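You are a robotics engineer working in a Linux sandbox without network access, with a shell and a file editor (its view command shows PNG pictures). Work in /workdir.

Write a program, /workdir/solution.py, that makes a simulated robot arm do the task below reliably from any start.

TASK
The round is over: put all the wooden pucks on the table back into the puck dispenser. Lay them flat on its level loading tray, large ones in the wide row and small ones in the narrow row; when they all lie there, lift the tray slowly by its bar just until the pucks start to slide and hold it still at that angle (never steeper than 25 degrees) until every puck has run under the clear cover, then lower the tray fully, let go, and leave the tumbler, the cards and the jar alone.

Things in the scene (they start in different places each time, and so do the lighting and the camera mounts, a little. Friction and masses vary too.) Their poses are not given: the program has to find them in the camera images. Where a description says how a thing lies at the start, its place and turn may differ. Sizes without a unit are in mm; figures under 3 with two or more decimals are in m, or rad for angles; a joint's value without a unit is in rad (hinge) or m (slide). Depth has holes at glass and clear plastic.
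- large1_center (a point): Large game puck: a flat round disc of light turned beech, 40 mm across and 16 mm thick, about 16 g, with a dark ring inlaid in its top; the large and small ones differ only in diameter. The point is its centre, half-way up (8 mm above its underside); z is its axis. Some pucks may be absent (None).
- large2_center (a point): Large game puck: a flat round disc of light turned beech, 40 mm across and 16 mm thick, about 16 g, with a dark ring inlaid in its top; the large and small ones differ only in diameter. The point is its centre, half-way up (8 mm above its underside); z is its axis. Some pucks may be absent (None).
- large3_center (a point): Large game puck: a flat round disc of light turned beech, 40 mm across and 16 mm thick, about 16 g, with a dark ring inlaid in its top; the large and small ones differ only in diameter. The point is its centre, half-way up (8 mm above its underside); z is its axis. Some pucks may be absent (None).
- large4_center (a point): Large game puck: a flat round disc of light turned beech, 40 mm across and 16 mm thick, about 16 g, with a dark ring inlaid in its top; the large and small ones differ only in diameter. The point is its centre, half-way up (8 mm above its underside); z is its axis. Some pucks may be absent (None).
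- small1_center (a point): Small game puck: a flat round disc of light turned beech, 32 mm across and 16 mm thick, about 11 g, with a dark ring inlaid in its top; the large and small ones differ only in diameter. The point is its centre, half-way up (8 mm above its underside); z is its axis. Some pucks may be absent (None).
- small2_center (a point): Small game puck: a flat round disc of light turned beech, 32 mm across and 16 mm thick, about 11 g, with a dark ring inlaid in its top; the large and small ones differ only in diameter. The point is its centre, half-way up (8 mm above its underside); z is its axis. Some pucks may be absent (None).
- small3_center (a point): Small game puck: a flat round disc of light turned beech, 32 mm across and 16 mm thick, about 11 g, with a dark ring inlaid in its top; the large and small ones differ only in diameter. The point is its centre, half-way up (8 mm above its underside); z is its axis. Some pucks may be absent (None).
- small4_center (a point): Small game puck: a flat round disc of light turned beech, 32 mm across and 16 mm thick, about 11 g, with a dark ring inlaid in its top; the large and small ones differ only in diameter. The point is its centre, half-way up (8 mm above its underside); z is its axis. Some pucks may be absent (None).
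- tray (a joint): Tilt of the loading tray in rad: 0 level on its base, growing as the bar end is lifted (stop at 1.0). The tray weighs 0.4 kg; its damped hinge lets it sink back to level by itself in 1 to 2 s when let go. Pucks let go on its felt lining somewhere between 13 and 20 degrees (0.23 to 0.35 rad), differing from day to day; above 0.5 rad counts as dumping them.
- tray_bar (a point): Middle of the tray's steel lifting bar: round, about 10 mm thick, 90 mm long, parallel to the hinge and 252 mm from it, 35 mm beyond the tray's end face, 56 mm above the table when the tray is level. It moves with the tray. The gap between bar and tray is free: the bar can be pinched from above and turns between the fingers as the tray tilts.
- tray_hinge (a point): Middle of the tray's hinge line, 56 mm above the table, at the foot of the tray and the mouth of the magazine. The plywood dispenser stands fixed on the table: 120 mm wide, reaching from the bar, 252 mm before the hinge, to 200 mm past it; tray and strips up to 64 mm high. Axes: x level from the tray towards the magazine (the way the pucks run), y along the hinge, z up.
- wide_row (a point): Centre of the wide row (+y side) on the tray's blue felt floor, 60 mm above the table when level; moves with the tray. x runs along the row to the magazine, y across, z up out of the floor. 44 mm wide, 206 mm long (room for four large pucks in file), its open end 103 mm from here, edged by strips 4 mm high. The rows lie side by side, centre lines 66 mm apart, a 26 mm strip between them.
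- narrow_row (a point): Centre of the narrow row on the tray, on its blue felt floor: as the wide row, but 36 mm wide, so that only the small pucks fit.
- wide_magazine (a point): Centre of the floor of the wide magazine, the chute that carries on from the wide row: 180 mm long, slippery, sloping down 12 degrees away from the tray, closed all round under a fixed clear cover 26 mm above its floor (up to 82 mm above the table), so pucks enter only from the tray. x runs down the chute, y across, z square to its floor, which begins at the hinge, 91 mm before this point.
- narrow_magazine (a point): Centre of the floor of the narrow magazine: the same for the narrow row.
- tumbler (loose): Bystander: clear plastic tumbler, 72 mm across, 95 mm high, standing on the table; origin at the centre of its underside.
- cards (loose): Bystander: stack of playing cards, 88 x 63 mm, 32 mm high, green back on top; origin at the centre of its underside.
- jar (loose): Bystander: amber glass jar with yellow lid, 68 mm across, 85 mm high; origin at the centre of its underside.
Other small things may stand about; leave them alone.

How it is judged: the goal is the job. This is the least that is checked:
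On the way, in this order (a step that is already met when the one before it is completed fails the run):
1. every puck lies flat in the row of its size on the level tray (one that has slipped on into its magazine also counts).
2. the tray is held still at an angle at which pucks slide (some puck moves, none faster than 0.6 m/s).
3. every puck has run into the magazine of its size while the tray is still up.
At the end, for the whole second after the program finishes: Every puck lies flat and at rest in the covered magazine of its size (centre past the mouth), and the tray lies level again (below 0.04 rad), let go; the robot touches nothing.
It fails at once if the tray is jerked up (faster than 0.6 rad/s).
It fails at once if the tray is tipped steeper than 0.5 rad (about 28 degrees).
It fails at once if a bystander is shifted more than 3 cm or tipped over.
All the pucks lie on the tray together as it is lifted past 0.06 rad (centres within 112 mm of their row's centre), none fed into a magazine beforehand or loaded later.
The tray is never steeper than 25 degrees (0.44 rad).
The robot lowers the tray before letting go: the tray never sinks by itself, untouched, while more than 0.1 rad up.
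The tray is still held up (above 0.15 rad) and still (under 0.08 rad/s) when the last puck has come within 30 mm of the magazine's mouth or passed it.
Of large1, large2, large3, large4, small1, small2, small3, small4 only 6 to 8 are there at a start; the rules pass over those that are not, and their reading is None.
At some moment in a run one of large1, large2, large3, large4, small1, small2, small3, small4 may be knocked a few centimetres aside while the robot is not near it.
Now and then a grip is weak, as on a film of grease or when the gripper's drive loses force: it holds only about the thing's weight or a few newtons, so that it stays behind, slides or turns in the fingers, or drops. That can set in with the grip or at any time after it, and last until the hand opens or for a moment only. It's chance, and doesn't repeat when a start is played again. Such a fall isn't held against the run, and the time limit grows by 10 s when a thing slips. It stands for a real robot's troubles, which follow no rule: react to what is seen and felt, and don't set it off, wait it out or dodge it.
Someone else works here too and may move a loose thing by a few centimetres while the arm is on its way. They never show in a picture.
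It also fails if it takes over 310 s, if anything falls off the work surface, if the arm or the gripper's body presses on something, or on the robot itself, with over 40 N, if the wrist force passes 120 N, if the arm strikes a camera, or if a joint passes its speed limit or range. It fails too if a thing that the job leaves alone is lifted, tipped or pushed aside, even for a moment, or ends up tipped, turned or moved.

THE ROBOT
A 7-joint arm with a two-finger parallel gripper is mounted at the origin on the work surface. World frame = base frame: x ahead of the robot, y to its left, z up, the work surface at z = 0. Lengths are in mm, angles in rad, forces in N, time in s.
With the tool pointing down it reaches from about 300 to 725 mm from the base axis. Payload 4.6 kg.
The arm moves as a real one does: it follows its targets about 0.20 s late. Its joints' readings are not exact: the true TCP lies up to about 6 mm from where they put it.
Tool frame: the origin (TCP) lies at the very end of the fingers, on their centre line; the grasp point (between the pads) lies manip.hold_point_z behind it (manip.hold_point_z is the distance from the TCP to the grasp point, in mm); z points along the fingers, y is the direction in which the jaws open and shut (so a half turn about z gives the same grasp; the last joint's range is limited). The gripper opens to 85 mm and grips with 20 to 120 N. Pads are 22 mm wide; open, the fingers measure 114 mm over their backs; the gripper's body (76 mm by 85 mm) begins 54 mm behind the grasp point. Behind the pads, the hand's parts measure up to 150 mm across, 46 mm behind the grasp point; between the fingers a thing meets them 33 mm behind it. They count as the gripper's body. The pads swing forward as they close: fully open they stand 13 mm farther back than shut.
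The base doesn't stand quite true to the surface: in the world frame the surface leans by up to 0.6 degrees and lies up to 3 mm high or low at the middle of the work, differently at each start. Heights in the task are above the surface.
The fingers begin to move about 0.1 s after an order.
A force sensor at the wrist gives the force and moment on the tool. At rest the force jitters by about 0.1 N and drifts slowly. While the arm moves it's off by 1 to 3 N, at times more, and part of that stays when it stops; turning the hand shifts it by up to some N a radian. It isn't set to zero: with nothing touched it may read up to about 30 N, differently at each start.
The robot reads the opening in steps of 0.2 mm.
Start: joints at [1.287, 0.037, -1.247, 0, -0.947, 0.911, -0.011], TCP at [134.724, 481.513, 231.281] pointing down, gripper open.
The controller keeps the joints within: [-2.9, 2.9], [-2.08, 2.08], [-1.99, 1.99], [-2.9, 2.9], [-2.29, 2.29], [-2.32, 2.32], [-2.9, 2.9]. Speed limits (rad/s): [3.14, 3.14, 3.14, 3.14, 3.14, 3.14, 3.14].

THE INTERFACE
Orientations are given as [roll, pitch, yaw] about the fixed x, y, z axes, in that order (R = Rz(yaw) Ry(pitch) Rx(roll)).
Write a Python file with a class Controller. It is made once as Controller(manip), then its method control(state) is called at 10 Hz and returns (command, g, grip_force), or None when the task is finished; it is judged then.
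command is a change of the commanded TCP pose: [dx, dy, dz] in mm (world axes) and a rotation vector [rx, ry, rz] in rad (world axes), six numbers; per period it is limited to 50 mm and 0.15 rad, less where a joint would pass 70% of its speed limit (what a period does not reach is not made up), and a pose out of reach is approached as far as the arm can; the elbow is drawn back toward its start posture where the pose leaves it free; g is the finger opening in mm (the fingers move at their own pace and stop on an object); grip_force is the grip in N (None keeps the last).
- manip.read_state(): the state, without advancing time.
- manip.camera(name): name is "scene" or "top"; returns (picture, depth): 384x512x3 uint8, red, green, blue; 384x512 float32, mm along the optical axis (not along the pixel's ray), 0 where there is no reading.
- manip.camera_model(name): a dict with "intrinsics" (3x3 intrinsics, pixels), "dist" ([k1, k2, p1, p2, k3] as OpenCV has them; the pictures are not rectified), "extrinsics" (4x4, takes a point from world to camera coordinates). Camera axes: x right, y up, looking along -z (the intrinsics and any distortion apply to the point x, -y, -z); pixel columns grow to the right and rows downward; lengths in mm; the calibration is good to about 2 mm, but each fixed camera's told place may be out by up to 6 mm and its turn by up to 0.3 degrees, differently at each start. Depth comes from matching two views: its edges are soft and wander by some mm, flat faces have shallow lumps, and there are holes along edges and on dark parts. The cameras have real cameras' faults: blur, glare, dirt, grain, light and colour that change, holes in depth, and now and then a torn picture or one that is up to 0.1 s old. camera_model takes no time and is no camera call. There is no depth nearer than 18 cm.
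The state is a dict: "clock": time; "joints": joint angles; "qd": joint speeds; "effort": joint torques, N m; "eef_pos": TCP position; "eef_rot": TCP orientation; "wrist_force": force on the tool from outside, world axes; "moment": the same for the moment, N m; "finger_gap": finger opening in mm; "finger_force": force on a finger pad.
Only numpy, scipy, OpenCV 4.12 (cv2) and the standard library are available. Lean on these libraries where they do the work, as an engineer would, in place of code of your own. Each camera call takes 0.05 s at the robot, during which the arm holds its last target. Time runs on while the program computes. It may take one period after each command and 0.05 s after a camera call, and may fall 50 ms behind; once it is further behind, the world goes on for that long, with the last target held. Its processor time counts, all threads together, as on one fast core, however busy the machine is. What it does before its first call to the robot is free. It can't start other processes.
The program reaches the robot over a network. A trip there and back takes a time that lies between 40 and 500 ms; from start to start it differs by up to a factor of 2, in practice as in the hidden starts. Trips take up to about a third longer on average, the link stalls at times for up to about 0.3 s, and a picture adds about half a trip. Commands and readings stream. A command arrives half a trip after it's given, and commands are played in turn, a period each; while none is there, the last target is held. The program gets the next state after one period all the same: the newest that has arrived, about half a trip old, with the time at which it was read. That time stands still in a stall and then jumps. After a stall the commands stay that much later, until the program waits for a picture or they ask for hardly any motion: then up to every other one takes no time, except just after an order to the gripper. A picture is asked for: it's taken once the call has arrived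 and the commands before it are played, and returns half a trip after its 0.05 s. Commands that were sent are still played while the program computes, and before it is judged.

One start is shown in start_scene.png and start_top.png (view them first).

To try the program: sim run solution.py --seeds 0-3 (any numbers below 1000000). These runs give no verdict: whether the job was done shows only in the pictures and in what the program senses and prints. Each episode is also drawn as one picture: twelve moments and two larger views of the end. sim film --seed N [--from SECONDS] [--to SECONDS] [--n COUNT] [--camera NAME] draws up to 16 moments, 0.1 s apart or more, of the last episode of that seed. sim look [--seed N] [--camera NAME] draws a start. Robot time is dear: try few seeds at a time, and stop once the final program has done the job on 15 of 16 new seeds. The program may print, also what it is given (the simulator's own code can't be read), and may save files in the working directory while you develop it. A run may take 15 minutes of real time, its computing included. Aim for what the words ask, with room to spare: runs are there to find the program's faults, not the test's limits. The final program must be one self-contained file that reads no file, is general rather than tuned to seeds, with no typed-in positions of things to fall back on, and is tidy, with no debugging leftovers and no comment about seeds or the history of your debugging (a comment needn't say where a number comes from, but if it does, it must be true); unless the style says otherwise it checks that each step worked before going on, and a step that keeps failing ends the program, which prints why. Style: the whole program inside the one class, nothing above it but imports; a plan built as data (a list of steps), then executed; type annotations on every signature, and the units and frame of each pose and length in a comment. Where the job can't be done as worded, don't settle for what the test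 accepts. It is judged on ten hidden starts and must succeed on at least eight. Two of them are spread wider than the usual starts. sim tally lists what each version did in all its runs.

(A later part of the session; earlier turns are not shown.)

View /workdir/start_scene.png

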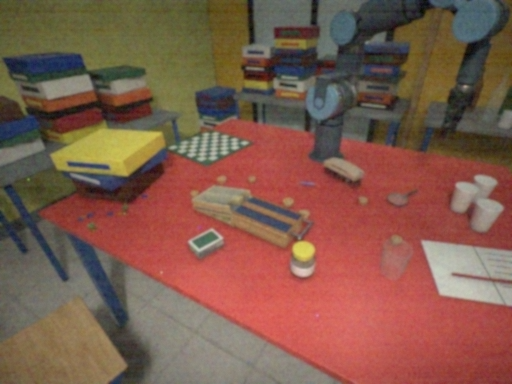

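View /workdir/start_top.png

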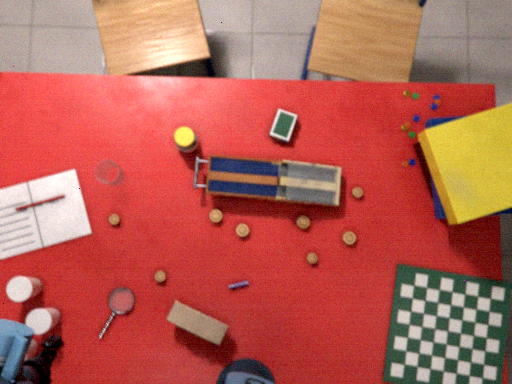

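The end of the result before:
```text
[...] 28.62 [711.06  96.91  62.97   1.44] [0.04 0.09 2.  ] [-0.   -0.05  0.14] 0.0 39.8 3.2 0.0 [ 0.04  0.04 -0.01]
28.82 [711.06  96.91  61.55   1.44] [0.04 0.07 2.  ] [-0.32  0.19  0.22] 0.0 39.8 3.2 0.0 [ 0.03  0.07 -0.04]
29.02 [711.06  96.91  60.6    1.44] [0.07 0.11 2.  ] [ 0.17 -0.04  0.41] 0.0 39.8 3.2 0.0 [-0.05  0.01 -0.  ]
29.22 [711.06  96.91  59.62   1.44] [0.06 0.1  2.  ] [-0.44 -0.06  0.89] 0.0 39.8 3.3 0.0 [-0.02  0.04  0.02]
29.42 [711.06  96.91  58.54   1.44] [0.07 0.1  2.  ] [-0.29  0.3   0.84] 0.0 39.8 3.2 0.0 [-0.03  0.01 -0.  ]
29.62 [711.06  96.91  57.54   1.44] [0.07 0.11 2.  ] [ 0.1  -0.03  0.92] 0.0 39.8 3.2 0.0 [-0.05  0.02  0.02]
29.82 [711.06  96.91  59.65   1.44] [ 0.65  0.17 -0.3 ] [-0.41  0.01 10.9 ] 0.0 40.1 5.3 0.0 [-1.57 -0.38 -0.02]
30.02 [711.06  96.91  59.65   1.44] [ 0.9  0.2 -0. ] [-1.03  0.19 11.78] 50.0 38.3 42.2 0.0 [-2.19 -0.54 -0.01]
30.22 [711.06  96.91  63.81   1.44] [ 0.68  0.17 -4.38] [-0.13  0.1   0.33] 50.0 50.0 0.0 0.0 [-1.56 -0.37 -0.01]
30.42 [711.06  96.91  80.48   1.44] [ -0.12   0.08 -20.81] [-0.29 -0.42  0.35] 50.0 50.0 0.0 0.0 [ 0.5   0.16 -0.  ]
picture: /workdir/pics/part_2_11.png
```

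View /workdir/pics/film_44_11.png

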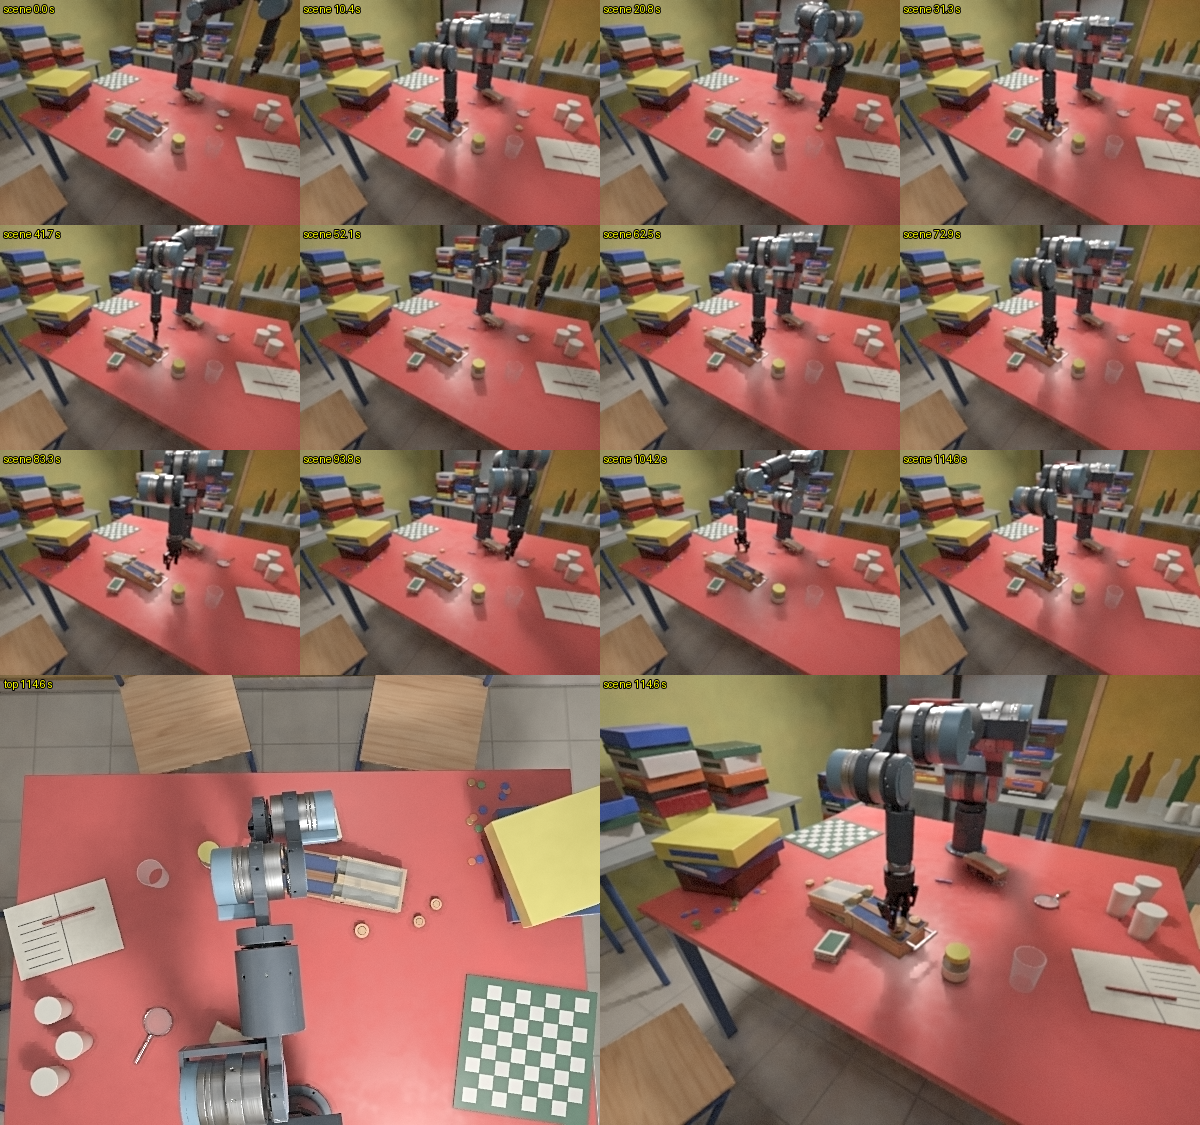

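```bash
cd /workdir; sed -i "s/st\['clock'\]>325/st['clock']>TMAX/" dev/tail.py; printf "VERBOSE=False\nTMAX=53\n" > dev/extra.py; cat solution.py dev/tail.py dev/extra.py > dev/run.py; sim run dev/run.py --seeds 11 | tee /tmp/o; f=$(grep -o 'data/r_.*pkl' /tmp/o); sed -i 's/c.Q\*(len(c.pucks)!=c.total)/c.Q*(len(c.pucks)!=c.total or c.total<6 or i==0)/' dev/t2.py; OMP_NUM_THREADS=1 python3 dev/t2.py $f; python3 -c "
import pickle,cv2,numpy as np
r=pickle.load(open('$f','rb'));o=[p[3][110:310,100:450,::-1] for p in r['pics']][:12]
while len(o)%4:o.append(o[0]*0)
cv2.imwrite('pics/z.png',cv2.resize(np.vstack([np.hstack(o[i:i+4]) for i in range(0,len(o),4)]),None,fx=1.4,fy=1.4))"
```

View /workdir/pics/z.png

```text
seed 11: ran (54.83 s, 0.45 s of it while the program computed)
  peaks (forces smoothed over 0.04 s; joint_speed as a share of its limit): {'wrist_N': 32.19, 'joint_speed': 0.45}; upsets: ['small1 knocked at 24.0 s']
  printed:
    /workdir/data/r_219763143.pkl
    0.1   seen 7 []
    18.0 tray [ 642.58 -105.93   -1.76] arm-seen [ 4.87  2.72 -2.67] floor [ 0.67  1.83 53.57] cam slope 5.152111460130917 shift -1.3
    33.6 picked [433.29 389.41] 40.0 16.0 gap 38.0 shift -1.0 placed [-182.   31.] excess 4.4
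    36.1   seen 6 []
    50.6 picked [506.01  -6.37] 40.0 16.0 gap 38.0 shift -0.8 placed [-170.   31.] excess 17.2
    52.9   seen 3 [(40, -172.2, 29.8, 91.72149824999792)]
seed 11 drawn, picture: /workdir/pics/film_45_11.png
1 run
data/r_219763143.pkl
0.1 7 0.45
     [-253.17  -34.95] [ 5.17  0.89 40.31 40.9   5.24  0.11]
     [-173.58 -144.87] [34.15  0.13 14.88 16.66  1.14  0.1 ]
     [253.9  -73.98] [35.3   0.19 16.09 15.47  1.1   0.08]
     [315.49 -64.01] [36.14  0.24 13.12 16.98  1.19  0.03]
     [ -72.39 -153.22] [43.95  0.19 16.52 15.    1.08  0.09]
     [ 101.38 -127.37] [45.27  0.28 16.49 15.8   1.07  0.05]
     [-448.   -297.42] [43.38  0.16 14.07 15.27  1.06  0.07]
     [ 119.3  -231.52] [45.45  0.32 16.67 15.46  1.06  0.02]
     [-654.15 -484.45] [34.43  0.56 41.34 36.84  1.15  0.07]
36.1 6 0.16
     [-179.63   30.28] [47.55  0.34 76.86 14.85  1.13  0.  ]
     [-253.41  -40.04] [ 7.08  0.96 45.3  45.42  1.08  0.03]
     [-209.76  -53.84] [ 5.4   0.95 29.95 30.87  1.13  0.14]
     [-26.54 -56.45] [ 7.39  0.94 33.18 33.    1.14  0.16]
     [293.26 -16.63] [38.43  0.37 19.51 16.08  1.24  0.  ]
     [-173.66 -144.71] [34.26  0.14 15.63 16.2   1.07  0.1 ]
     [253.81 -73.73] [34.79  0.17 14.79 15.31  1.06  0.08]
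     [ -72.54 -152.64] [42.13  0.13 16.59 15.43  1.1   0.13]
     [ 101.18 -126.75] [42.64  0.16 13.24 16.85  1.1   0.1 ]
     [ 118.5  -231.43] [40.99  0.15 16.11 15.53  1.03  0.11]
52.9 3 0.15
     [-172.17   29.82] [45.22  0.22 91.74 27.57  1.29  0.16]
     [-254.22    5.51] [ 2.29  0.92 44.3  42.97 75.29  0.13]
     [-252.64  -34.34] [ 5.28  0.85 41.9  42.53  3.4   0.12]
     [293.04 -16.59] [34.85  0.18 17.89 14.85  1.1   0.06]
     [253.97 -74.04] [36.25  0.24 18.54 15.54  1.1   0.06]
     [ 101.4  -127.56] [46.28  0.31 16.3  16.9   1.03  0.03]
     [ 119.46 -231.97] [46.11  0.4  14.95 15.04  1.05  0.02]
```

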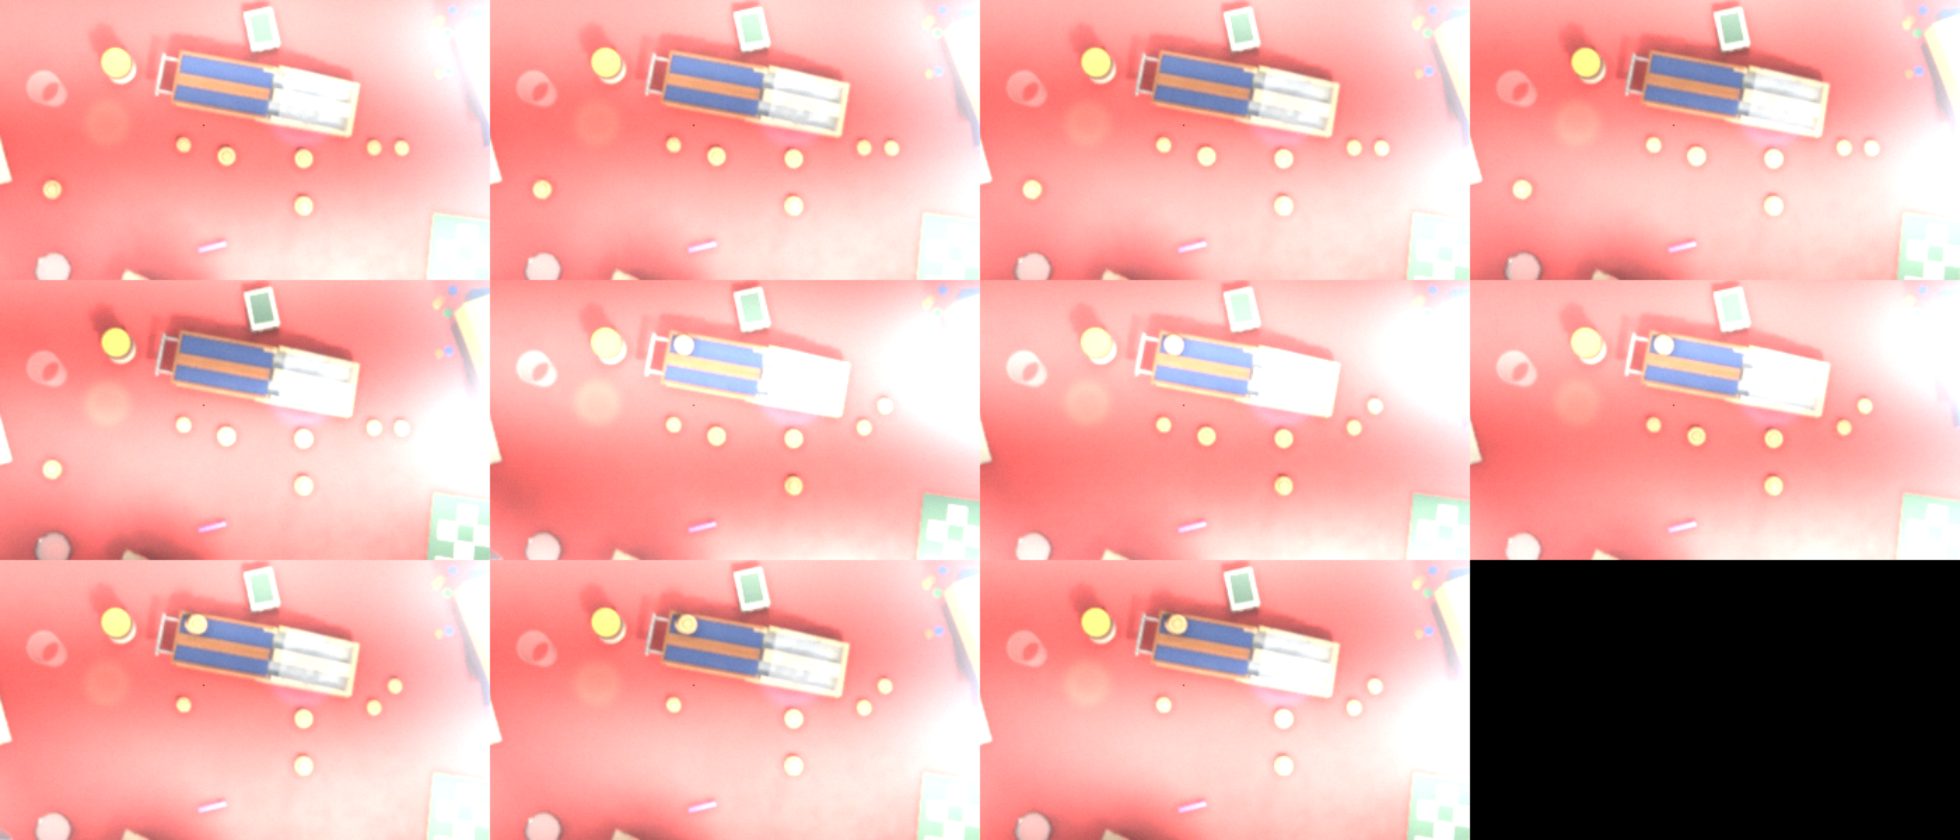

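```bash
cd /workdir; PYTHONPATH=dev python3 - <<'E'
from ed import *
F('_without_pucks','    def _fit_disc','''
    def _dispenser_pixels(self) -> np.ndarray:
        """Where the dispenser and its bar show in the top picture."""
        x, y = np.moveaxis(self._to_tray(self.tray_seen, self._ground(self.HINGE_HEIGHT)), -1, 0)
        bar = (x > -self.BAR_RADIUS - 10.0) & (x < 0.0) & (np.abs(y) < self.BAR_HALF_LENGTH + 5.0)
        return (bar | self._over_dispenser(self._ground(0.0), 5.0)
                | self._over_dispenser(self._ground(self.COVER_TOP), 5.0))

    def _backdrop(self, colour: np.ndarray) -> np.ndarray:
        """This picture without pucks: the table smoothed, the empty dispenser in the present light."""
        backdrop = cv2.medianBlur(colour.astype(np.uint8), 31).astype(np.float32)
        empty = self.first_picture[self.dispenser]
        gain = np.median((colour[self.dispenser] + 5.0) / (empty + 5.0), axis=0)
        backdrop[self.dispenser] = np.minimum(empty * gain, 255.0)
        return backdrop
''')
import ed
ed.s=ed.s.replace('_relit_backdrop','_backdrop')
R('''        self.backdrop = np.zeros(0)  # the top picture as it would be without pucks
        # Each puck: "xy" and "top" (mm, seen frame), "size" (mm), and "axis", which is
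        # the heading of its axis (rad) if it stands on edge and otherwise None.
''','''        self.first_picture = np.zeros(0)  # from the top, with the dispenser empty
        self.dispenser = np.zeros(0)  # mask of the dispenser's pixels in it
        # Each puck: "xy" and "top" (mm, seen frame), "size" (mm), "gauged" (the fingers have
        # measured its size) and "axis" (its heading in rad if it stands on edge, else None).
''')
R('self.backdrop = self._without_pucks(colour)','self.first_picture, self.dispenser = colour, self._dispenser_pixels()')
R('''        self.pucks = found if len(flat) < self.total else flat
''','''        self.pucks = self._with_known_pucks(found if len(flat) < self.total else flat, heights)
''')
R('''    def _over_dispenser(''','''    def _with_known_pucks(self, found: list[dict], heights: np.ndarray) -> list[dict]:
        """Carry gauged sizes over, and keep pucks that only the depth picture still shows."""
        pucks = list(found)
        for known in self.pucks:
            same = [p for p in found if np.linalg.norm(p["xy"] - known["xy"]) < 26.0
                    and abs(p["top"] - known["top"]) < 10.0]
            if same:
                if known["gauged"] and np.linalg.norm(same[0]["xy"] - known["xy"]) < 12.0:
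                    same[0].update(size=known["size"], gauged=True)
            elif known["axis"] is None and len(pucks) < self.total:
                under = np.linalg.norm(self._ground(known["top"]) - known["xy"], axis=-1) < 9.0
                if -6.0 < np.median(np.nan_to_num(heights[under])) - known["top"] < 22.0:
                    pucks.append(known)
        return pucks

    def _over_dispenser(''')
R('26.0 < diameter < 46.0','26.0 < diameter < 48.0')
R('''        bright = points[''','''        diameter -= 3.0 * (green > 250.0)  # an overexposed puck blooms
        bright = points[''')
R('''else self.SMALL,
                "axis"''','''else self.SMALL,
                "gauged": False, "axis"''')
R('''        bright = points[(wood[patch] - behind[patch]) > 0.5 * np.mean(wood[core] - behind[core])]
''','''        change = wood[patch] - behind[patch]
        bright = points[change > (np.mean(wood[core] - behind[core]) + np.percentile(change, 20)) / 2]
''')
R('change = np.maximum(wood - behind, 0.0)','change = np.maximum(wood - behind, -30.0)')
R('''        yield from self._move_z(rest_z + self.THICKNESS + 6.0)
''','''        highest = max([self.FLOOR + self.THICKNESS] + [p["top"] for p in self.pucks])
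        yield from self._move_z(rest_z + highest - self.FLOOR + 6.0)
''')
R('''        for sideways in (1.5, -3.0, 1.5, None):''','''        for forward, sideways in ((4.0, 1.5), (10.0, -3.0), (34.0, 1.5), (None, None)):''')
R('''            slot += [4.0, 0.0] if excess > 12.0 else [0.0, sideways]
''','''            slot += [min(forward, self.LAST_SLOT - slot[0]), 0.0] if excess > 14.0 else [0.0, sideways]
''')
R('''        yield from self._set_opening(size + 10.0)
''','''        yield from self._set_opening(size + 10.0)
        self.pucks.append({"xy": self._from_tray(self.tray_seen, slot), "size": size, "gauged": True,
                           "top": self.FLOOR + self.THICKNESS, "axis": None})
''')
R('''        return x

''','''        return min(x, self.LAST_SLOT)

''')
R('''    TUMBLER_HEIGHT =''','''    LAST_SLOT = -26.0  # no puck is laid nearer to the mouth
    TUMBLER_HEIGHT =''')
R('''            goal = self.target.copy()
''','''            if np.linalg.norm(self.state["wrist_force"] - self.free_force) > 25.0:
                raise self.Fault("something holds the hand back")
            goal = self.target.copy()
''')
R('''        self.free_force = np.zeros(3)  # wrist reading beside the bar, N, world axes''','''        self.free_force = np.zeros(3)  # wrist reading with nothing touched, N, world axes''')
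R('''            self.target = np.append(state["eef_pos"], state["eef_rot"][2])
''','''            self.target = np.append(state["eef_pos"], state["eef_rot"][2])
            self.free_force = state["wrist_force"].copy()
''')
R('''            yield from self._creep(self.DOWN, 30.0)
''','''            if np.linalg.norm(self.state["wrist_force"] - self.free_force) < 15.0:
                yield from self._creep(self.DOWN, 30.0)
''')
R('0.16, 0.007, 0.41','0.165, 0.007, 0.42')
F('_pour','    def _lower_tray','''
    def _pour(self) -> Motion:
        """Raise the tray in small steps, holding it still for as long as pucks are sliding."""
        yield from self._tilt_to(self.TILT_START, 0.07)
        rows = None
        moved_at = None  # s, when a puck was last seen to move
        holds_left = 30  # looks; flickering light must not hold the tray at one angle for ever
        emptied_at = np.inf  # rad, the tilt since which no puck has been seen on the tray
        while True:
            yield from self._wait(3)
            self._check_bar()
            colour, depth = self._photograph(1)
            before, rows = rows, np.vstack([self._row_profiles("top", colour),
                                            self._row_profiles("scene", self.manip.camera("scene")[0])])
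            if before is None:
                continue
            if any(map(self._has_shifted, before, rows)):
                moved_at = self.state["clock"]
            emptied_at = min(emptied_at, self.tilt) if self._rows_empty(colour, depth) else np.inf
            if moved_at is not None:
                if self.state["clock"] - moved_at < 1.8 and holds_left > 0:
                    holds_left -= 1
                    continue
                # The arm hides the tray's far end, so the magazines have to confirm the job; if
                # glare hides them, a little more tilt sends down any puck that was left behind.
                if self._all_stored(colour) or self.tilt > emptied_at + 0.04:
                    return
            if self.tilt + self.TILT_STEP > self.TILT_MAX:
                raise self.Fault("the pucks were not seen to run down at the steepest tilt")
            yield from self._tilt_to(self.tilt + self.TILT_STEP, 0.035)
''')
R('''    def _sample(self, picture: np.ndarray, x: np.ndarray, y: float, height: Any) -> np.ndarray:
        """A top picture's values along a line of points (tray-frame x, y and height)."""
        model = self.models["top"]''','''    def _sample(self, picture: np.ndarray, x: np.ndarray, y: float, height: Any,
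                camera_name: str = "top") -> np.ndarray:
        """A picture's values along a line of points (tray-frame x, y and height)."""
        model = self.models[camera_name]''')
F('_watch_rows','    def _all_stored','''
    def _row_line(self) -> tuple[np.ndarray, np.ndarray, np.ndarray]:
        """A line through the pucks of a row: x on the level tray, x and height on the tilted one."""
        along = np.arange(self.ROW_END + 10.0, self.ROW_MOUTH - 8.0)
        above = self.FLOOR + 0.75 * self.THICKNESS - self.HINGE_HEIGHT
        x, rise = (np.c_[along, np.full(len(along), above)] @ self._axes(-self.tilt)).T
        return along, x, self.HINGE_HEIGHT + rise

    def _row_profiles(self, camera_name: str, colour: np.ndarray) -> np.ndarray:
        """The pattern of wood and felt along each row, with the slow changes of light taken out."""
        _, x, height = self._row_line()
        red = np.array([self._sample(colour[..., 0], x, y, height, camera_name)
                        for y in self.ROW_Y.values()])
        return ndimage.gaussian_filter1d(red, 2.0) - ndimage.gaussian_filter1d(red, 20.0)

    @staticmethod
    def _has_shifted(before: np.ndarray, after: np.ndarray) -> bool:
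        """Whether two profiles of a row differ by more than brightness and grain explain."""
        likeness = before @ after / (np.linalg.norm(before) * np.linalg.norm(after) + 1e-6)
        unexplained = max(before.std(), after.std()) * np.sqrt(1.0 - max(likeness, 0.0) ** 2)
        return likeness < 0.92 and unexplained > 8.0

    def _rows_empty(self, colour: np.ndarray, depth: np.ndarray) -> bool:
        """Whether nothing wood-coloured stands above the middle strip on the tilted tray."""
        along, x, height = self._row_line()
        nearest = ndimage.distance_transform_edt(np.isnan(depth), return_distances=False,
                                                 return_indices=True)
        heights = self._heights(depth)[tuple(nearest)]
        strip = self._sample(heights, x, np.mean(list(self.ROW_Y.values())), height - 8.0)
        self.Wd = 0
        for y in self.ROW_Y.values():
            felt = self._warmth(self._sample(self.first_picture, along, y, self.FLOOR))
            warm = self._warmth(self._sample(colour, x, y, height)) > np.maximum(felt + 0.1, -0.05)
            rise = self._sample(heights, x, y, height) - strip
            self.Wd += np.count_nonzero(warm & (rise > 5.0) & (rise < 25.0))
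        return self.Wd < 14
''')
R('np.mean(now - empty) < 0.04','np.mean(now - empty) < 0.05')
W()
t=open('dev/t2.py').read()
t=t.replace("w,e=c._watch_rows(col,d);mv=c._have_moved(getattr(c,'pw',w),w);c.pw=w","e=c._rows_empty(col,d);w=c._row_profiles('top',col);w=np.vstack([w]+[c._row_profiles('scene',p[3]) for p in r['pics'] if p[0]==t and p[1]=='scene']);mv=' '.join('%.2f/%.0f%s'%(k:=np.corrcoef(a,b)[0,1],max(a.std(),b.std())*np.sqrt(1-max(k,0)**2),'*' if c._has_shifted(a,b) else '') for a,b in zip(getattr(c,'pw',w),w));c.pw=w")
t=t.replace("c.Q*(len(c.pucks)!=c.total or c.total<6 or i==0)","[q for q in c.Q if q[2]<.7]*(len(c.pucks)!=c.total or c.total<6 or 'v' in sys.argv[0])")
t=t.replace("print(round(t,1),len(c.pucks),round(time.time()-t0,2))","print(round(t,1),len(c.pucks),[int(p['size']) for p in c.pucks],round(time.time()-t0,2))")
open('dev/t2.py','w').write(t)
t=open('dev/tail.py').read()
i=t.index('    def _watch_rows');j=t.index('    def _lower_tray')
t=t[:i]+'''    mv=False
    def _has_shifted(s,a,b):
        r=Base._has_shifted(a,b); s.mv=s.mv or r; return r
    def _rows_empty(s,c,d):
        r=super()._rows_empty(c,d); s.tr=getattr(s,'tr',[])
        s.tr.append(f"{s.tilt:.3f}:{s.Wd}{'*' if s.mv else ''}"); s.mv=False; return r
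'''+t[j:]
open('dev/tail.py','w').write(t)
E
export OMP_NUM_THREADS=1; python3 dev/t2.py data/r_219763143.pkl data/r_218599834.pkl data/r_219479681.pkl data/r_219479663.pkl; python3 dev/t3.py | cut -c1-200
```

```text
data/r_219763143.pkl
0.1 7 [32, 32, 32, 40, 40, 40, 40] 0.45
     [-173.58 -144.87] [31.15  0.13 14.88 16.66  1.1   0.1 ]
     [253.9  -73.98] [32.3   0.19 16.09 15.47  1.13  0.08]
     [315.49 -64.01] [33.14  0.24 13.12 16.98  1.11  0.03]
     [ -72.39 -153.22] [40.95  0.19 16.52 15.    1.1   0.09]
     [ 101.38 -127.37] [42.27  0.28 16.49 15.8   1.05  0.05]
     [-448.   -297.42] [40.38  0.16 14.07 15.27  1.07  0.07]
     [ 119.3  -231.52] [42.45  0.32 16.67 15.46  1.05  0.02]
     [-650.38 -484.58] [32.48  0.59 47.67 41.9   1.28  0.06]
36.1 7 [40, 32, 32, 32, 40, 40, 40] 0.16
     [-179.53   30.94] [44.52  0.3  76.19 13.64  1.1   0.  ]
     [292.91 -16.18] [33.72  0.24 19.51 16.08  1.06  0.  ]
     [-173.68 -144.38] [31.27  0.15 15.63 16.2   1.1   0.1 ]
     [253.76 -73.4 ] [31.73  0.17 14.79 15.31  1.09  0.08]
     [ -72.57 -152.36] [39.15  0.13 16.59 15.43  1.02  0.13]
     [ 101.14 -126.45] [39.68  0.15 13.69 16.72  1.02  0.1 ]
     [ 118.63 -231.71] [38.38  0.17 15.59 15.57  1.11  0.11]
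52.9 6 [40, 32, 32, 40, 40, 40] 0.19
     [-172.16   29.82] [45.18  0.22 91.74 27.57  1.29  0.16]
     [293.1  -16.69] [31.9   0.17 17.89 14.85  1.11  0.06]
     [254.04 -73.94] [33.1   0.22 17.5  15.78  1.1   0.04]
     [ 101.3  -127.43] [43.05  0.31 16.3  16.9   1.02  0.03]
     [ 119.   -231.59] [42.43  0.35 14.95 15.04  1.03  0.01]
data/r_218599834.pkl
0.1 7 [32, 40, 40, 40, 40, 32, 32] 0.61
     [257.41  33.5 ] [33.38  0.18 12.88 17.94  1.22  0.35]
     [-438.8  -194.03] [40.82  0.2  18.96 13.31  1.07  0.36]
     [ -62.83 -124.8 ] [41.04  0.17 15.5  14.8   1.09  0.36]
     [242.89 -80.56] [41.69  0.16 15.14 15.91  1.02  0.35]
     [   7.83 -162.68] [40.96  0.17 16.13 15.17  1.1   0.37]
     [-127.71 -203.99] [32.62  0.15 17.12 15.09  1.11  0.35]
     [ 173.72 -164.25] [32.77  0.16 15.47 16.01  1.06  0.38]
32.1 7 [40, 32, 40, 40, 40, 32, 32] 0.16
     [-180.73   31.31] [41.81  0.15 74.51 16.64  1.02  0.37]
     [257.48  33.37] [33.65  0.22 12.1  16.78  1.02  0.36]
     [ -62.93 -125.02] [40.74  0.17 15.83 16.24  1.08  0.35]
     [242.81 -80.55] [41.93  0.18 14.23 16.1   1.04  0.36]
     [   7.9  -162.85] [40.68  0.19 15.66 17.2   1.04  0.36]
     [-127.71 -203.83] [32.53  0.18 15.85 15.75  1.07  0.36]
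     [ 173.72 -164.5 ] [32.66  0.18 15.03 16.03  1.05  0.37]
48.6 7 [40, 40, 32, 40, 40, 32, 32] 0.15
     [-180.67   31.29] [41.81  0.15 75.04 15.41  1.08  0.36]
     [-134.1   31.1] [41.57  0.16 74.84 15.7   1.07  0.35]
     [257.48  33.33] [33.5   0.2  13.06 18.06  1.13  0.36]
     [242.89 -80.16] [41.86  0.16 14.01 16.81  1.08  0.35]
     [   7.77 -162.81] [40.72  0.2  13.72 15.45  1.09  0.36]
     [-127.68 -204.03] [32.72  0.17 16.85 16.1   1.08  0.36]
     [ 173.81 -164.3 ] [32.75  0.18 17.84 14.85  1.05  0.37]
64.1 7 [40, 40, 40, 32, 40, 32, 32] 0.15
     [-180.67   31.27] [41.94  0.16 73.79 14.92  1.09  0.37]
     [-134.15   31.32] [41.49  0.15 74.31 14.95  1.05  0.36]
     [-85.77  30.92] [41.53  0.16 74.43 16.88  1.03  0.36]
     [257.43  33.19] [33.63  0.18 12.6  16.24  1.07  0.35]
     [242.78 -80.36] [41.73  0.17 14.62 16.82  1.03  0.36]
     [-127.74 -203.83] [32.51  0.18 16.71 16.09  1.03  0.36]
     [ 145.27 -196.5 ] [32.53  0.18 16.19 15.62  1.08  0.36]
72.9 7 [40, 40, 40, 32, 40, 32, 32] 0.16
     [-180.71   31.34] [41.76  0.16 74.06 14.2   1.13  0.38]
     [-134.16   31.5 ] [41.39  0.14 75.43 14.62  1.08  0.36]
     [-85.71  30.94] [41.53  0.17 75.02 15.89  1.06  0.36]
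     [257.45  33.2 ] [33.45  0.2  14.06 17.01  1.05  0.36]
     [249.58 -59.68] [41.63  0.18 12.75 16.02  1.07  0.35]
     [-127.64 -203.91] [32.71  0.17 16.58 16.18  1.14  0.36]
     [ 145.14 -196.49] [32.59  0.22 15.39 16.29  1.08  0.36]
90.3 7 [40, 40, 40, 40, 32, 32, 32] 0.15
     [-180.7    31.11] [41.55  0.15 73.2  15.9   1.09  0.37]
     [-134.24   31.19] [41.23  0.14 75.42 14.17  1.13  0.36]
     [-85.92  30.91] [41.65  0.17 73.38 15.13  1.06  0.36]
     [-38.69  31.35] [41.88  0.15 76.59 15.26  1.03  0.35]
     [257.6   33.45] [33.77  0.2  15.38 17.21  1.12  0.36]
     [-127.76 -204.05] [32.63  0.18 16.73 15.57  1.08  0.35]
     [ 145.18 -196.43] [32.64  0.18 16.2  16.02  1.14  0.37]
104.5 7 [40, 40, 40, 40, 32, 32, 32] 0.15
     [-180.79   31.41] [41.81  0.14 72.74 15.73  1.09  0.37]
     [-134.25   31.36] [41.63  0.15 74.44 15.4   1.05  0.36]
     [-85.75  31.04] [41.73  0.16 74.23 13.59  1.05  0.36]
     [-38.65  31.3 ] [42.15  0.15 77.04 14.72  1.04  0.33]
     [-185.52  -34.61] [33.1   0.13 76.3  15.98  1.1   0.35]
     [257.48  33.29] [33.79  0.19 12.33 17.12  1.1   0.36]
     [ 145.21 -196.55] [32.61  0.19 18.33 15.69  1.11  0.37]
120.4 7 [40, 40, 40, 40, 32, 32, 32] 0.16
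     [-180.67   31.37] [41.69  0.14 75.37 14.11  1.06  0.36]
     [-134.28   31.22] [41.33  0.15 73.92 15.55  1.1   0.35]
     [-85.79  30.96] [41.78  0.15 74.37 15.05  1.06  0.35]
     [-38.7   31.34] [41.93  0.15 76.85 14.26  1.02  0.33]
     [-185.47  -34.55] [33.41  0.14 75.66 17.11  1.03  0.34]
     [-139.    -34.52] [32.88  0.15 75.31 15.78  1.08  0.35]
     [257.53  33.5 ] [33.71  0.19 11.55 17.3   1.03  0.35]
140.7 7 [40, 40, 40, 40, 32, 32, 32] 0.14
     [-180.76   31.25] [41.66  0.14 75.23 14.49  1.05  0.37]
     [-134.48   31.22] [41.38  0.14 76.21 13.9   1.06  0.35]
     [-85.9   30.91] [41.71  0.16 73.84 14.05  1.05  0.36]
     [-38.54  31.17] [41.69  0.14 76.84 14.07  1.02  0.34]
     [-185.35  -34.55] [32.98  0.13 75.71 16.49  1.06  0.36]
     [-138.76  -34.52] [32.84  0.15 76.12 15.25  1.15  0.36]
     [-90.68 -34.19] [33.16  0.17 73.32 17.38  1.03  0.34]
150.4 0.198 192 False 1.00/0 1.00/0 1.00/0 1.00/0 False [-0.03] 0.06
151.4 0.206 210 False 0.39/29* 0.58/32* 0.40/11* 0.84/9* False [ 0.14 -0.02] 0.07
152.4 0.214 0 True 0.23/24* 0.20/39* -0.05/11* 0.95/5 True [0.17 0.06] 0.08
153.5 0.222 0 True 0.85/2 0.86/2 0.84/1 0.99/2 True [0.18 0.15] 0.07
154.5 0.23 0 True 0.72/3 0.83/2 0.91/1 1.00/1 True [0.16 0.14] 0.05
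155.5 0.238 0 True 0.78/3 0.70/3 0.83/1 1.00/1 True [0.18 0.15] 0.06
156.6 0.246 0 True 0.78/2 0.88/2 0.93/1 1.00/2 True [0.17 0.14] 0.06
157.6 0.254 0 True 0.69/3 0.66/3 0.91/1 1.00/1 True [0.18 0.15] 0.06
158.6 0.262 0 True 0.69/3 0.79/2 0.94/1 1.00/1 True [0.17 0.15] 0.05
159.6 0.27 0 True 0.80/2 0.68/3 0.96/1 1.00/2 True [0.17 0.14] 0.05
167.4 0 [] 0.18
data/r_219479681.pkl
0.2 6 [32, 40, 40, 40, 32, 32] 0.46
     [-304.61   29.26] [32.16  0.14 15.26 15.67  1.12  0.28]
     [-276.19  -92.7 ] [40.77  0.14 16.87 15.58  1.05  0.29]
     [-382.87 -102.1 ] [41.25  0.15 14.99 16.07  1.08  0.33]
     [255.33 -72.05] [41.08  0.16 14.26 15.75  1.07  0.31]
     [  62.51 -125.7 ] [32.63  0.13 15.89 16.54  1.1   0.33]
     [ 123.75 -126.01] [32.8   0.15 14.63 16.82  1.17  0.31]
34.6 6 [32, 40, 40, 40, 32, 32] 0.14
     [-304.58   29.31] [32.04  0.14 15.56 15.53  1.12  0.28]
     [-180.32   31.91] [41.8   0.12 78.45 14.38  1.01  0.32]
     [-276.22  -92.74] [40.79  0.14 17.46 15.32  1.05  0.29]
     [255.28 -72.06] [41.11  0.15 15.96 15.5   1.08  0.31]
     [  62.45 -125.68] [32.69  0.14 14.65 16.41  1.15  0.33]
     [ 123.78 -126.  ] [32.67  0.15 14.71 17.84  1.17  0.31]
49.3 6 [32, 40, 40, 40, 32, 32] 0.14
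     [-304.51   29.2 ] [32.14  0.14 17.34 15.28  1.11  0.28]
     [-180.25   31.82] [41.95  0.12 79.18 13.88  1.02  0.32]
     [-133.57   31.71] [41.75  0.12 73.78 13.96  1.04  0.28]
     [255.37 -72.02] [41.04  0.16 15.38 15.84  1.02  0.3 ]
     [  62.46 -125.72] [32.65  0.14 17.44 17.41  1.1   0.33]
     [ 123.78 -125.98] [32.8   0.15 16.84 17.49  1.12  0.31]
67.8 6 [32, 40, 40, 40, 32, 32] 0.22
     [-304.58   29.25] [32.08  0.14 16.12 15.76  1.11  0.28]
     [-164.89   29.83] [42.22  0.13 75.84 14.56  1.03  0.32]
     [-125.39   32.03] [42.89  0.17 75.15 13.86  1.19  0.28]
     [-84.33  31.25] [41.78  0.13 76.54 13.23  1.07  0.3 ]
     [  62.42 -125.67] [32.54  0.13 15.47 16.6   1.11  0.33]
     [ 123.78 -125.96] [32.7   0.16 15.8  16.97  1.17  0.31]
79.9 6 [32, 40, 40, 40, 32, 32] 0.14
     [-304.49   29.27] [32.11  0.15 17.   15.38  1.11  0.28]
     [-182.55   31.59] [41.93  0.11 79.2  13.82  1.05  0.32]
     [-124.75   32.07] [41.91  0.11 73.54 16.8   1.02  0.29]
     [-84.42  31.32] [41.76  0.13 77.08 12.85  1.02  0.3 ]
     [  62.47 -125.75] [32.67  0.13 17.32 16.84  1.1   0.33]
     [ 123.78 -126.02] [32.74  0.15 15.88 17.14  1.16  0.31]
94.9 6 [40, 40, 40, 32, 32, 32] 0.14
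     [-182.54   31.64] [41.92  0.11 77.88 13.89  1.05  0.32]
     [-124.74   32.01] [41.87  0.11 73.54 15.61  1.02  0.29]
     [-84.44  31.3 ] [41.86  0.13 77.33 12.23  1.04  0.3 ]
     [-185.42  -34.79] [33.01  0.13 74.19 17.91  1.13  0.28]
     [  62.45 -125.78] [32.56  0.13 16.56 16.53  1.11  0.33]
     [ 123.74 -126.05] [32.77  0.16 15.88 17.43  1.12  0.31]
111.0 6 [40, 40, 40, 32, 32, 32] 0.14
     [-182.56   31.58] [41.91  0.11 76.25 14.85  1.07  0.32]
     [-124.77   31.97] [41.98  0.11 74.68 16.04  1.05  0.29]
     [-84.41  31.26] [41.76  0.13 77.99 12.98  1.02  0.3 ]
     [-185.26  -34.78] [33.05  0.12 76.44 16.87  1.13  0.29]
     [-139.48  -34.58] [33.18  0.14 75.76 15.65  1.04  0.32]
     [ 123.81 -126.02] [32.8   0.15 17.75 17.58  1.12  0.31]
127.4 6 [40, 40, 40, 32, 32, 32] 0.14
     [-182.52   31.59] [41.9   0.11 80.02 13.67  1.05  0.32]
     [-124.82   31.99] [41.9   0.11 74.43 17.1   1.01  0.29]
     [-84.41  31.25] [41.75  0.13 77.09 12.36  1.02  0.3 ]
     [-185.21  -34.8 ] [32.97  0.12 74.72 18.08  1.13  0.29]
     [-139.34  -34.59] [33.25  0.13 74.6  15.94  1.05  0.32]
     [-91.37 -34.37] [33.13  0.11 76.8  14.68  1.08  0.3 ]
136.5 0.16 1 True 1.00/0 1.00/0 False [0.01] 0.05
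137.4 0.167 1 True 1.00/1 1.00/1 False [0.01] 0.05
138.3 0.174 6 True 1.00/1 1.00/1 False [0.01] 0.05
139.3 0.181 1 True 1.00/1 1.00/1 False [0.01] 0.05
140.2 0.188 11 True 0.99/3 0.99/4 False [0.01] 0.05
141.2 0.195 24 False 0.24/26* -0.58/39* False [0.01] 0.05
141.6 0.195 69 False 0.39/24* -0.54/47* False [0.] 0.05
142.1 0.195 68 False 0.34/21* 0.75/31* False [0.01] 0.05
142.5 0.195 41 False 0.52/21* -0.18/40* False [0.1  0.01] 0.05
142.9 0.195 0 True 0.56/20* 0.37/22* True [0.16 0.14] 0.05
143.4 0.195 0 True 1.00/1 1.00/1 True [0.16 0.15] 0.05
143.8 0.195 0 True 1.00/1 1.00/1 True [0.16 0.15] 0.05
144.3 0.195 0 True 1.00/1 1.00/1 True [0.16 0.15] 0.05
144.7 0.195 0 True 1.00/1 1.00/1 True [0.16 0.15] 0.05
145.1 0.195 0 True 1.00/1 1.00/1 True [0.16 0.15] 0.05
146.1 0.202 0 True 0.99/1 0.99/1 True [0.16 0.15] 0.06
147.0 0.209 0 True 0.99/1 0.99/1 True [0.16 0.15] 0.05
148.0 0.216 0 True 0.99/1 1.00/1 True [0.16 0.15] 0.05
154.6 0 [] 0.17
data/r_219479663.pkl
0.0 7 [32, 40, 32, 40, 32, 40, 32] 0.59
     [-11.43 211.1 ] [57.02  0.55 29.36 28.79  2.89  0.08]
     [257.45 -13.83] [32.22  0.14 13.19 17.09  1.17  0.28]
     [-261.86   84.75] [40.12  0.2  15.82 14.56  1.07  0.29]
     [-556.54  138.73] [32.86  0.17 19.6  14.96  1.23  0.33]
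     [284.48 -73.27] [41.15  0.16 14.69 16.32  1.1   0.29]
     [  36.64 -119.82] [31.27  0.17 15.67 17.02  1.02  0.27]
     [-392.95  -39.77] [40.5   0.15 15.66 15.36  1.02  0.3 ]
     [ 116.21 -262.46] [31.34  0.19 18.08 15.59  1.16  0.27]
26.4 7 [32, 40, 32, 40, 40, 32, 32] 0.17
     [-11.45 211.23] [57.29  0.55 29.59 27.32  2.79  0.08]
     [257.33 -13.81] [32.27  0.14 13.08 17.08  1.09  0.27]
     [-261.87   84.93] [40.12  0.23 15.17 15.24  1.06  0.29]
     [-556.56  138.75] [33.06  0.15 16.91 15.39  1.24  0.32]
     [284.48 -73.2 ] [41.15  0.15 14.8  15.28  1.09  0.29]
     [-364.46  -39.27] [40.89  0.17 14.74 14.27  1.01  0.3 ]
     [  36.72 -119.86] [31.21  0.17 14.46 16.09  1.03  0.27]
     [ 116.18 -262.43] [31.49  0.19 18.37 15.59  1.08  0.27]
40.5 7 [32, 40, 32, 40, 40, 32, 32] 0.16
     [-11.45 210.95] [56.99  0.55 30.41 29.08  2.93  0.08]
     [257.39 -13.86] [32.14  0.14 13.46 17.77  1.17  0.28]
     [-261.87   84.87] [40.25  0.23 13.97 14.4   1.06  0.29]
     [-556.5   138.47] [33.08  0.15 17.48 15.01  1.19  0.34]
     [-181.05   31.53] [41.74  0.12 74.61 15.38  1.07  0.27]
     [284.46 -73.24] [41.19  0.15 13.11 16.09  1.13  0.29]
     [  36.63 -119.96] [31.34  0.17 15.46 17.62  1.03  0.27]
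     [ 116.15 -262.43] [31.41  0.19 17.06 15.39  1.08  0.27]
56.0 7 [32, 32, 40, 40, 40, 32, 32] 0.15
     [-11.37 211.1 ] [56.96  0.55 29.37 27.63  2.77  0.07]
     [257.35 -13.8 ] [32.25  0.13 15.08 16.8   1.14  0.28]
     [-556.52  138.79] [33.03  0.17 19.28 15.18  1.14  0.34]
     [-133.94   31.59] [41.42  0.15 73.03 16.59  1.07  0.28]
     [-180.78   31.45] [41.8   0.13 74.24 15.37  1.05  0.27]
     [284.42 -73.25] [41.14  0.16 14.07 15.73  1.13  0.29]
     [  36.6  -119.88] [31.25  0.17 14.5  16.61  1.03  0.27]
     [ 116.17 -262.54] [31.38  0.18 18.35 15.63  1.16  0.27]
74.8 7 [32, 32, 40, 40, 40, 32, 32] 0.15
     [-11.54 210.94] [57.24  0.55 30.92 28.39  2.69  0.08]
     [257.42 -13.88] [32.28  0.15 13.82 17.05  1.15  0.27]
     [-556.56  138.54] [32.94  0.15 19.18 14.2   1.28  0.32]
     [-87.41  31.64] [41.61  0.12 76.4  13.63  1.06  0.29]
     [-133.47   31.49] [41.71  0.15 72.67 14.92  1.02  0.27]
     [-180.75   31.48] [41.91  0.13 74.29 15.08  1.04  0.27]
     [  36.8  -119.81] [31.19  0.17 10.87 16.76  1.08  0.27]
     [ 116.22 -262.48] [31.45  0.19 17.29 16.21  1.12  0.27]
90.0 7 [32, 40, 40, 40, 32, 32, 32] 0.16
     [-11.55 210.69] [56.9   0.55 31.29 28.89  2.69  0.08]
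     [257.4  -13.88] [32.17  0.13 11.49 17.63  1.12  0.28]
     [-87.38  31.57] [41.52  0.12 76.38 13.51  1.07  0.3 ]
     [-133.49   31.56] [41.66  0.14 73.41 15.7   1.02  0.28]
     [-180.78   31.48] [41.81  0.13 75.33 14.68  1.03  0.27]
     [-185.51  -34.6 ] [32.99  0.1  76.91 18.08  1.07  0.27]
     [  36.63 -119.85] [31.21  0.17 16.43 16.73  1.03  0.27]
     [ 116.22 -262.47] [31.48  0.19 18.4  16.26  1.12  0.27]
102.1 7 [32, 40, 40, 40, 32, 32, 32] 0.15
     [-11.35 211.37] [57.22  0.55 29.22 28.14  2.79  0.08]
     [257.37 -13.86] [32.12  0.14 16.2  17.55  1.07  0.28]
     [-87.41  31.59] [41.53  0.13 77.37 14.71  1.09  0.29]
     [-133.56   31.53] [41.7   0.14 72.64 15.58  1.07  0.28]
     [-180.83   31.5 ] [41.82  0.13 76.54 14.36  1.06  0.26]
     [-185.53  -34.68] [33.01  0.1  76.15 17.22  1.07  0.27]
     [  31.47 -119.68] [31.28  0.18 15.11 16.37  1.04  0.27]
     [ 116.24 -262.48] [31.39  0.19 17.63 15.    1.04  0.27]
118.5 7 [32, 40, 40, 40, 32, 32, 32] 0.15
     [-11.62 210.43] [56.63  0.55 31.69 29.04  2.7   0.08]
     [257.37 -13.86] [32.29  0.14 15.22 17.08  1.25  0.28]
     [-87.35  31.67] [41.59  0.13 76.45 13.61  1.07  0.3 ]
     [-133.46   31.54] [41.73  0.15 72.27 15.5   1.07  0.28]
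     [-180.75   31.51] [41.88  0.14 74.26 14.45  1.04  0.27]
     [-139.23  -34.65] [32.81  0.11 75.   16.01  1.15  0.28]
     [-185.42  -34.65] [33.08  0.1  77.5  16.78  1.07  0.27]
     [ 116.19 -262.49] [31.41  0.19 17.33 15.38  1.14  0.27]
134.2 7 [32, 40, 40, 40, 32, 32, 32] 0.16
     [-11.54 210.78] [56.96  0.55 30.55 28.88  2.77  0.07]
     [257.4 -13.8] [32.23  0.14 14.58 17.16  1.14  0.27]
     [-87.41  31.66] [41.58  0.13 76.68 13.52  1.06  0.29]
     [-133.58   31.58] [41.78  0.14 74.56 15.27  1.02  0.28]
     [-180.87   31.5 ] [41.93  0.13 74.55 14.56  1.05  0.26]
     [-91.6 -34.9] [32.72  0.13 78.09 14.95  1.04  0.28]
     [-139.14  -34.59] [32.96  0.11 75.6  15.78  1.14  0.28]
     [-185.43  -34.67] [33.3   0.11 75.89 17.27  1.05  0.27]
151.4 7 [40, 40, 40, 32, 32, 32, 32] 0.15
     [-11.43 211.03] [57.08  0.55 29.38 27.47  2.77  0.07]
     [-87.39  31.62] [41.63  0.13 76.2  14.04  1.09  0.29]
     [-133.52   31.52] [41.73  0.14 75.28 14.65  1.04  0.27]
     [-180.9    31.53] [41.9   0.13 75.21 14.48  1.02  0.26]
     [-42.65 -34.64] [33.14  0.1  76.18 14.07  1.03  0.27]
     [-91.44 -34.88] [32.69  0.12 79.67 14.39  1.05  0.28]
     [-139.18  -34.62] [32.97  0.12 76.25 15.22  1.09  0.28]
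     [-185.47  -34.65] [33.25  0.1  76.22 16.57  1.07  0.27]
160.2 0.16 60 False 1.00/0 1.00/0 False [0.] 0.05
161.2 0.167 47 False 1.00/1 1.00/2 False [0.] 0.05
162.1 0.174 43 False 1.00/2 0.99/5 False [0.01] 0.05
163.1 0.181 94 False 0.30/26* -0.46/45* False [0.] 0.05
163.5 0.181 104 False 0.19/26* -0.17/39* False [0.] 0.05
164.0 0.181 107 False 0.79/14* 0.77/23* False [0.01] 0.05
164.4 0.181 18 False 0.19/27* -0.17/32* True [0.13 0.11] 0.05
164.8 0.181 3 True 0.74/19* 0.66/20* True [0.13 0.12] 0.05
165.3 0.181 0 True 1.00/1 1.00/1 True [0.13 0.12] 0.06
165.8 0.181 0 True 1.00/1 1.00/1 True [0.13 0.12] 0.05
166.2 0.181 0 True 1.00/0 1.00/1 True [0.14 0.12] 0.05
166.6 0.181 19 False 1.00/1 1.00/1 True [0.13 0.12] 0.05
167.1 0.181 0 True 1.00/1 1.00/1 True [0.14 0.13] 0.05
173.3 0 [] 0.18
     [-11.44 211.36] [57.12  0.56 28.58 27.77  2.82  0.07]
0 [ 621.39 -107.94   -1.71] 7 3 [25. 25. 25. 19. 25. 25. 25.] []
1 [658.94 -77.16  -1.7 ] 8 4 [25. 25. 25. 22. 25. 25. 25. 25.] [array([44.83,  0.3 , 47.14, 41.24,  1.68,  0.16])]
2 [ 642.48 -105.99   -1.76] 7 4 [25. 25. 25. 25. 25. 25. 25.] [array([32.63,  0.57, 43.28, 39.34,  1.09,  0.05])]
3 [616.99 -60.62  -1.67] 7 4 [25. 25. 25. 25. 25. 25. 25.] []
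4 [599.92  -7.72  -1.75] 7 4 [25. 25. 25. 25. 25. 25. 25.] []
5 [ 642.39 -114.32   -1.63] 7 4 [25. 25. 25. 25. 25. 25. 25.] []
6 [617.48 -81.28  -1.42] 8 4 [25. 25. 25. 25. 25. 25. 25. 25.] []
7 [622.66 -52.53  -1.62] 6 3 [25. 23. 25. 25. 25. 25.] []
8 [634.34 -70.3   -1.74] 8 4 [25. 25. 25. 25. 25. 25. 25. 25.] []
9 [635.23 -38.04  -1.56] 6 3 [25. 25. 25. 25. 25. 25.] []
10 [ 654.89 -135.49   -1.74] 7 3 [25. 25. 25. 25. 25. 25. 25.] []
11 [642.64 -71.48  -1.74] 6 3 [25. 25. 25. 25. 25. 25.] []
12 [666.39 -24.6   -1.51] 8 4 [25. 25. 25. 25. 25. 25. 25. 25.] []
13 [654.58 -95.17  -1.57] 8 4 [25. 25. 25. 25. 25. 25. 25. 25.] [array([60.22,  0.49, -1.  , 17.82,  1.84,  0.39])]
14 [ 649.38 -131.33   -1.73] 8 4 [25. 25. 25. 25. 25. 25. 25. 25.] []
15 [628.33 -95.87  -1.62] 8 4 [25. 25. 24. 25. 25. 25. 25. 25.] []
16 [535.32  25.94  -1.49] 6 2 [25. 25. 19. 25. 25. 25.] []
17 [ 657.75 -134.55   -1.64] 8 4 [14. 22. 25. 25. 25. 25. 25. 25.] []
18 [626.48 -54.1   -1.75] 6 2 [25. 25. 25. 25. 25. 25.] [array([43.13,  0.37, 46.92, 44.55,  1.49,  0.21])]
19 [623.49  12.14  -1.66] 8 4 [25. 22. 25. 25. 25. 25. 25. 25.] [array([75.77,  0.35, -1.  , 17.94,  1.91,  0.44]), array([53.83,  0.51, -1.34, 17.57,  4.22,  0.34])]
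20 [657.75   4.97  -1.53] 8 4 [25. 15.  6. 18. 25. 25. 25. 25.] []
21 [527.81  -1.74  -1.64] 6 2 [25. 25. 15. 11. 25. 25.] [array([55.02,  0.52, 31.27, 31.44,  2.95,  0.08])]
22 [667.49  -9.69  -1.58] 8 4 [25. 25. 25. 25. 25. 25. 25. 25.] []
23 [651.08 -69.16  -1.67] 6 3 [25. 11. 20. 25. 25. 25.] []
24 [602.55  -9.18  -1.51] 6 3 [11. 25. 25. 25. 25. 25.] [array([73.5 ,  0.42, -1.  , 17.06,  2.14,  0.43]), array([63.08,  0.34, -1.  , 18.34,  1.74,  0.44])]
25 [ 499.79 -170.25   -1.61] 6 3 [25. 25. 25. 25.  9.  9.] []
26 [ 528.16 -148.25   -1.39] 7 3 [17. 16. 25. 25. 22. 25. 25.] [array([57.21,  0.56, 30.66, 29.31,  2.67,  0.08])]
27 [656.54 -11.89  -1.49] 6 3 [25. 25. 25. 25. 25. 25.] []
28 [668.72 -82.26  -1.52] 6 3 [25. 25. 25. 25. 25. 25.] []
29 [661.2  -79.73  -1.65] 8 4 [22.  9. 25. 25. 25. 25. 25. 25.] []
[28.25  0.1  10.86 12.87  1.01  0.04] [42.44  0.41 20.75 19.05  1.26  0.48] [37.66 34.23 38.02 33.62 33.61 33.51]
/workdir/solution.py:849: RuntimeWarning: invalid value encountered in sqrt
  unexplained = max(before.std(), after.std()) * np.sqrt(1.0 - max(likeness, 0.0) ** 2)
```

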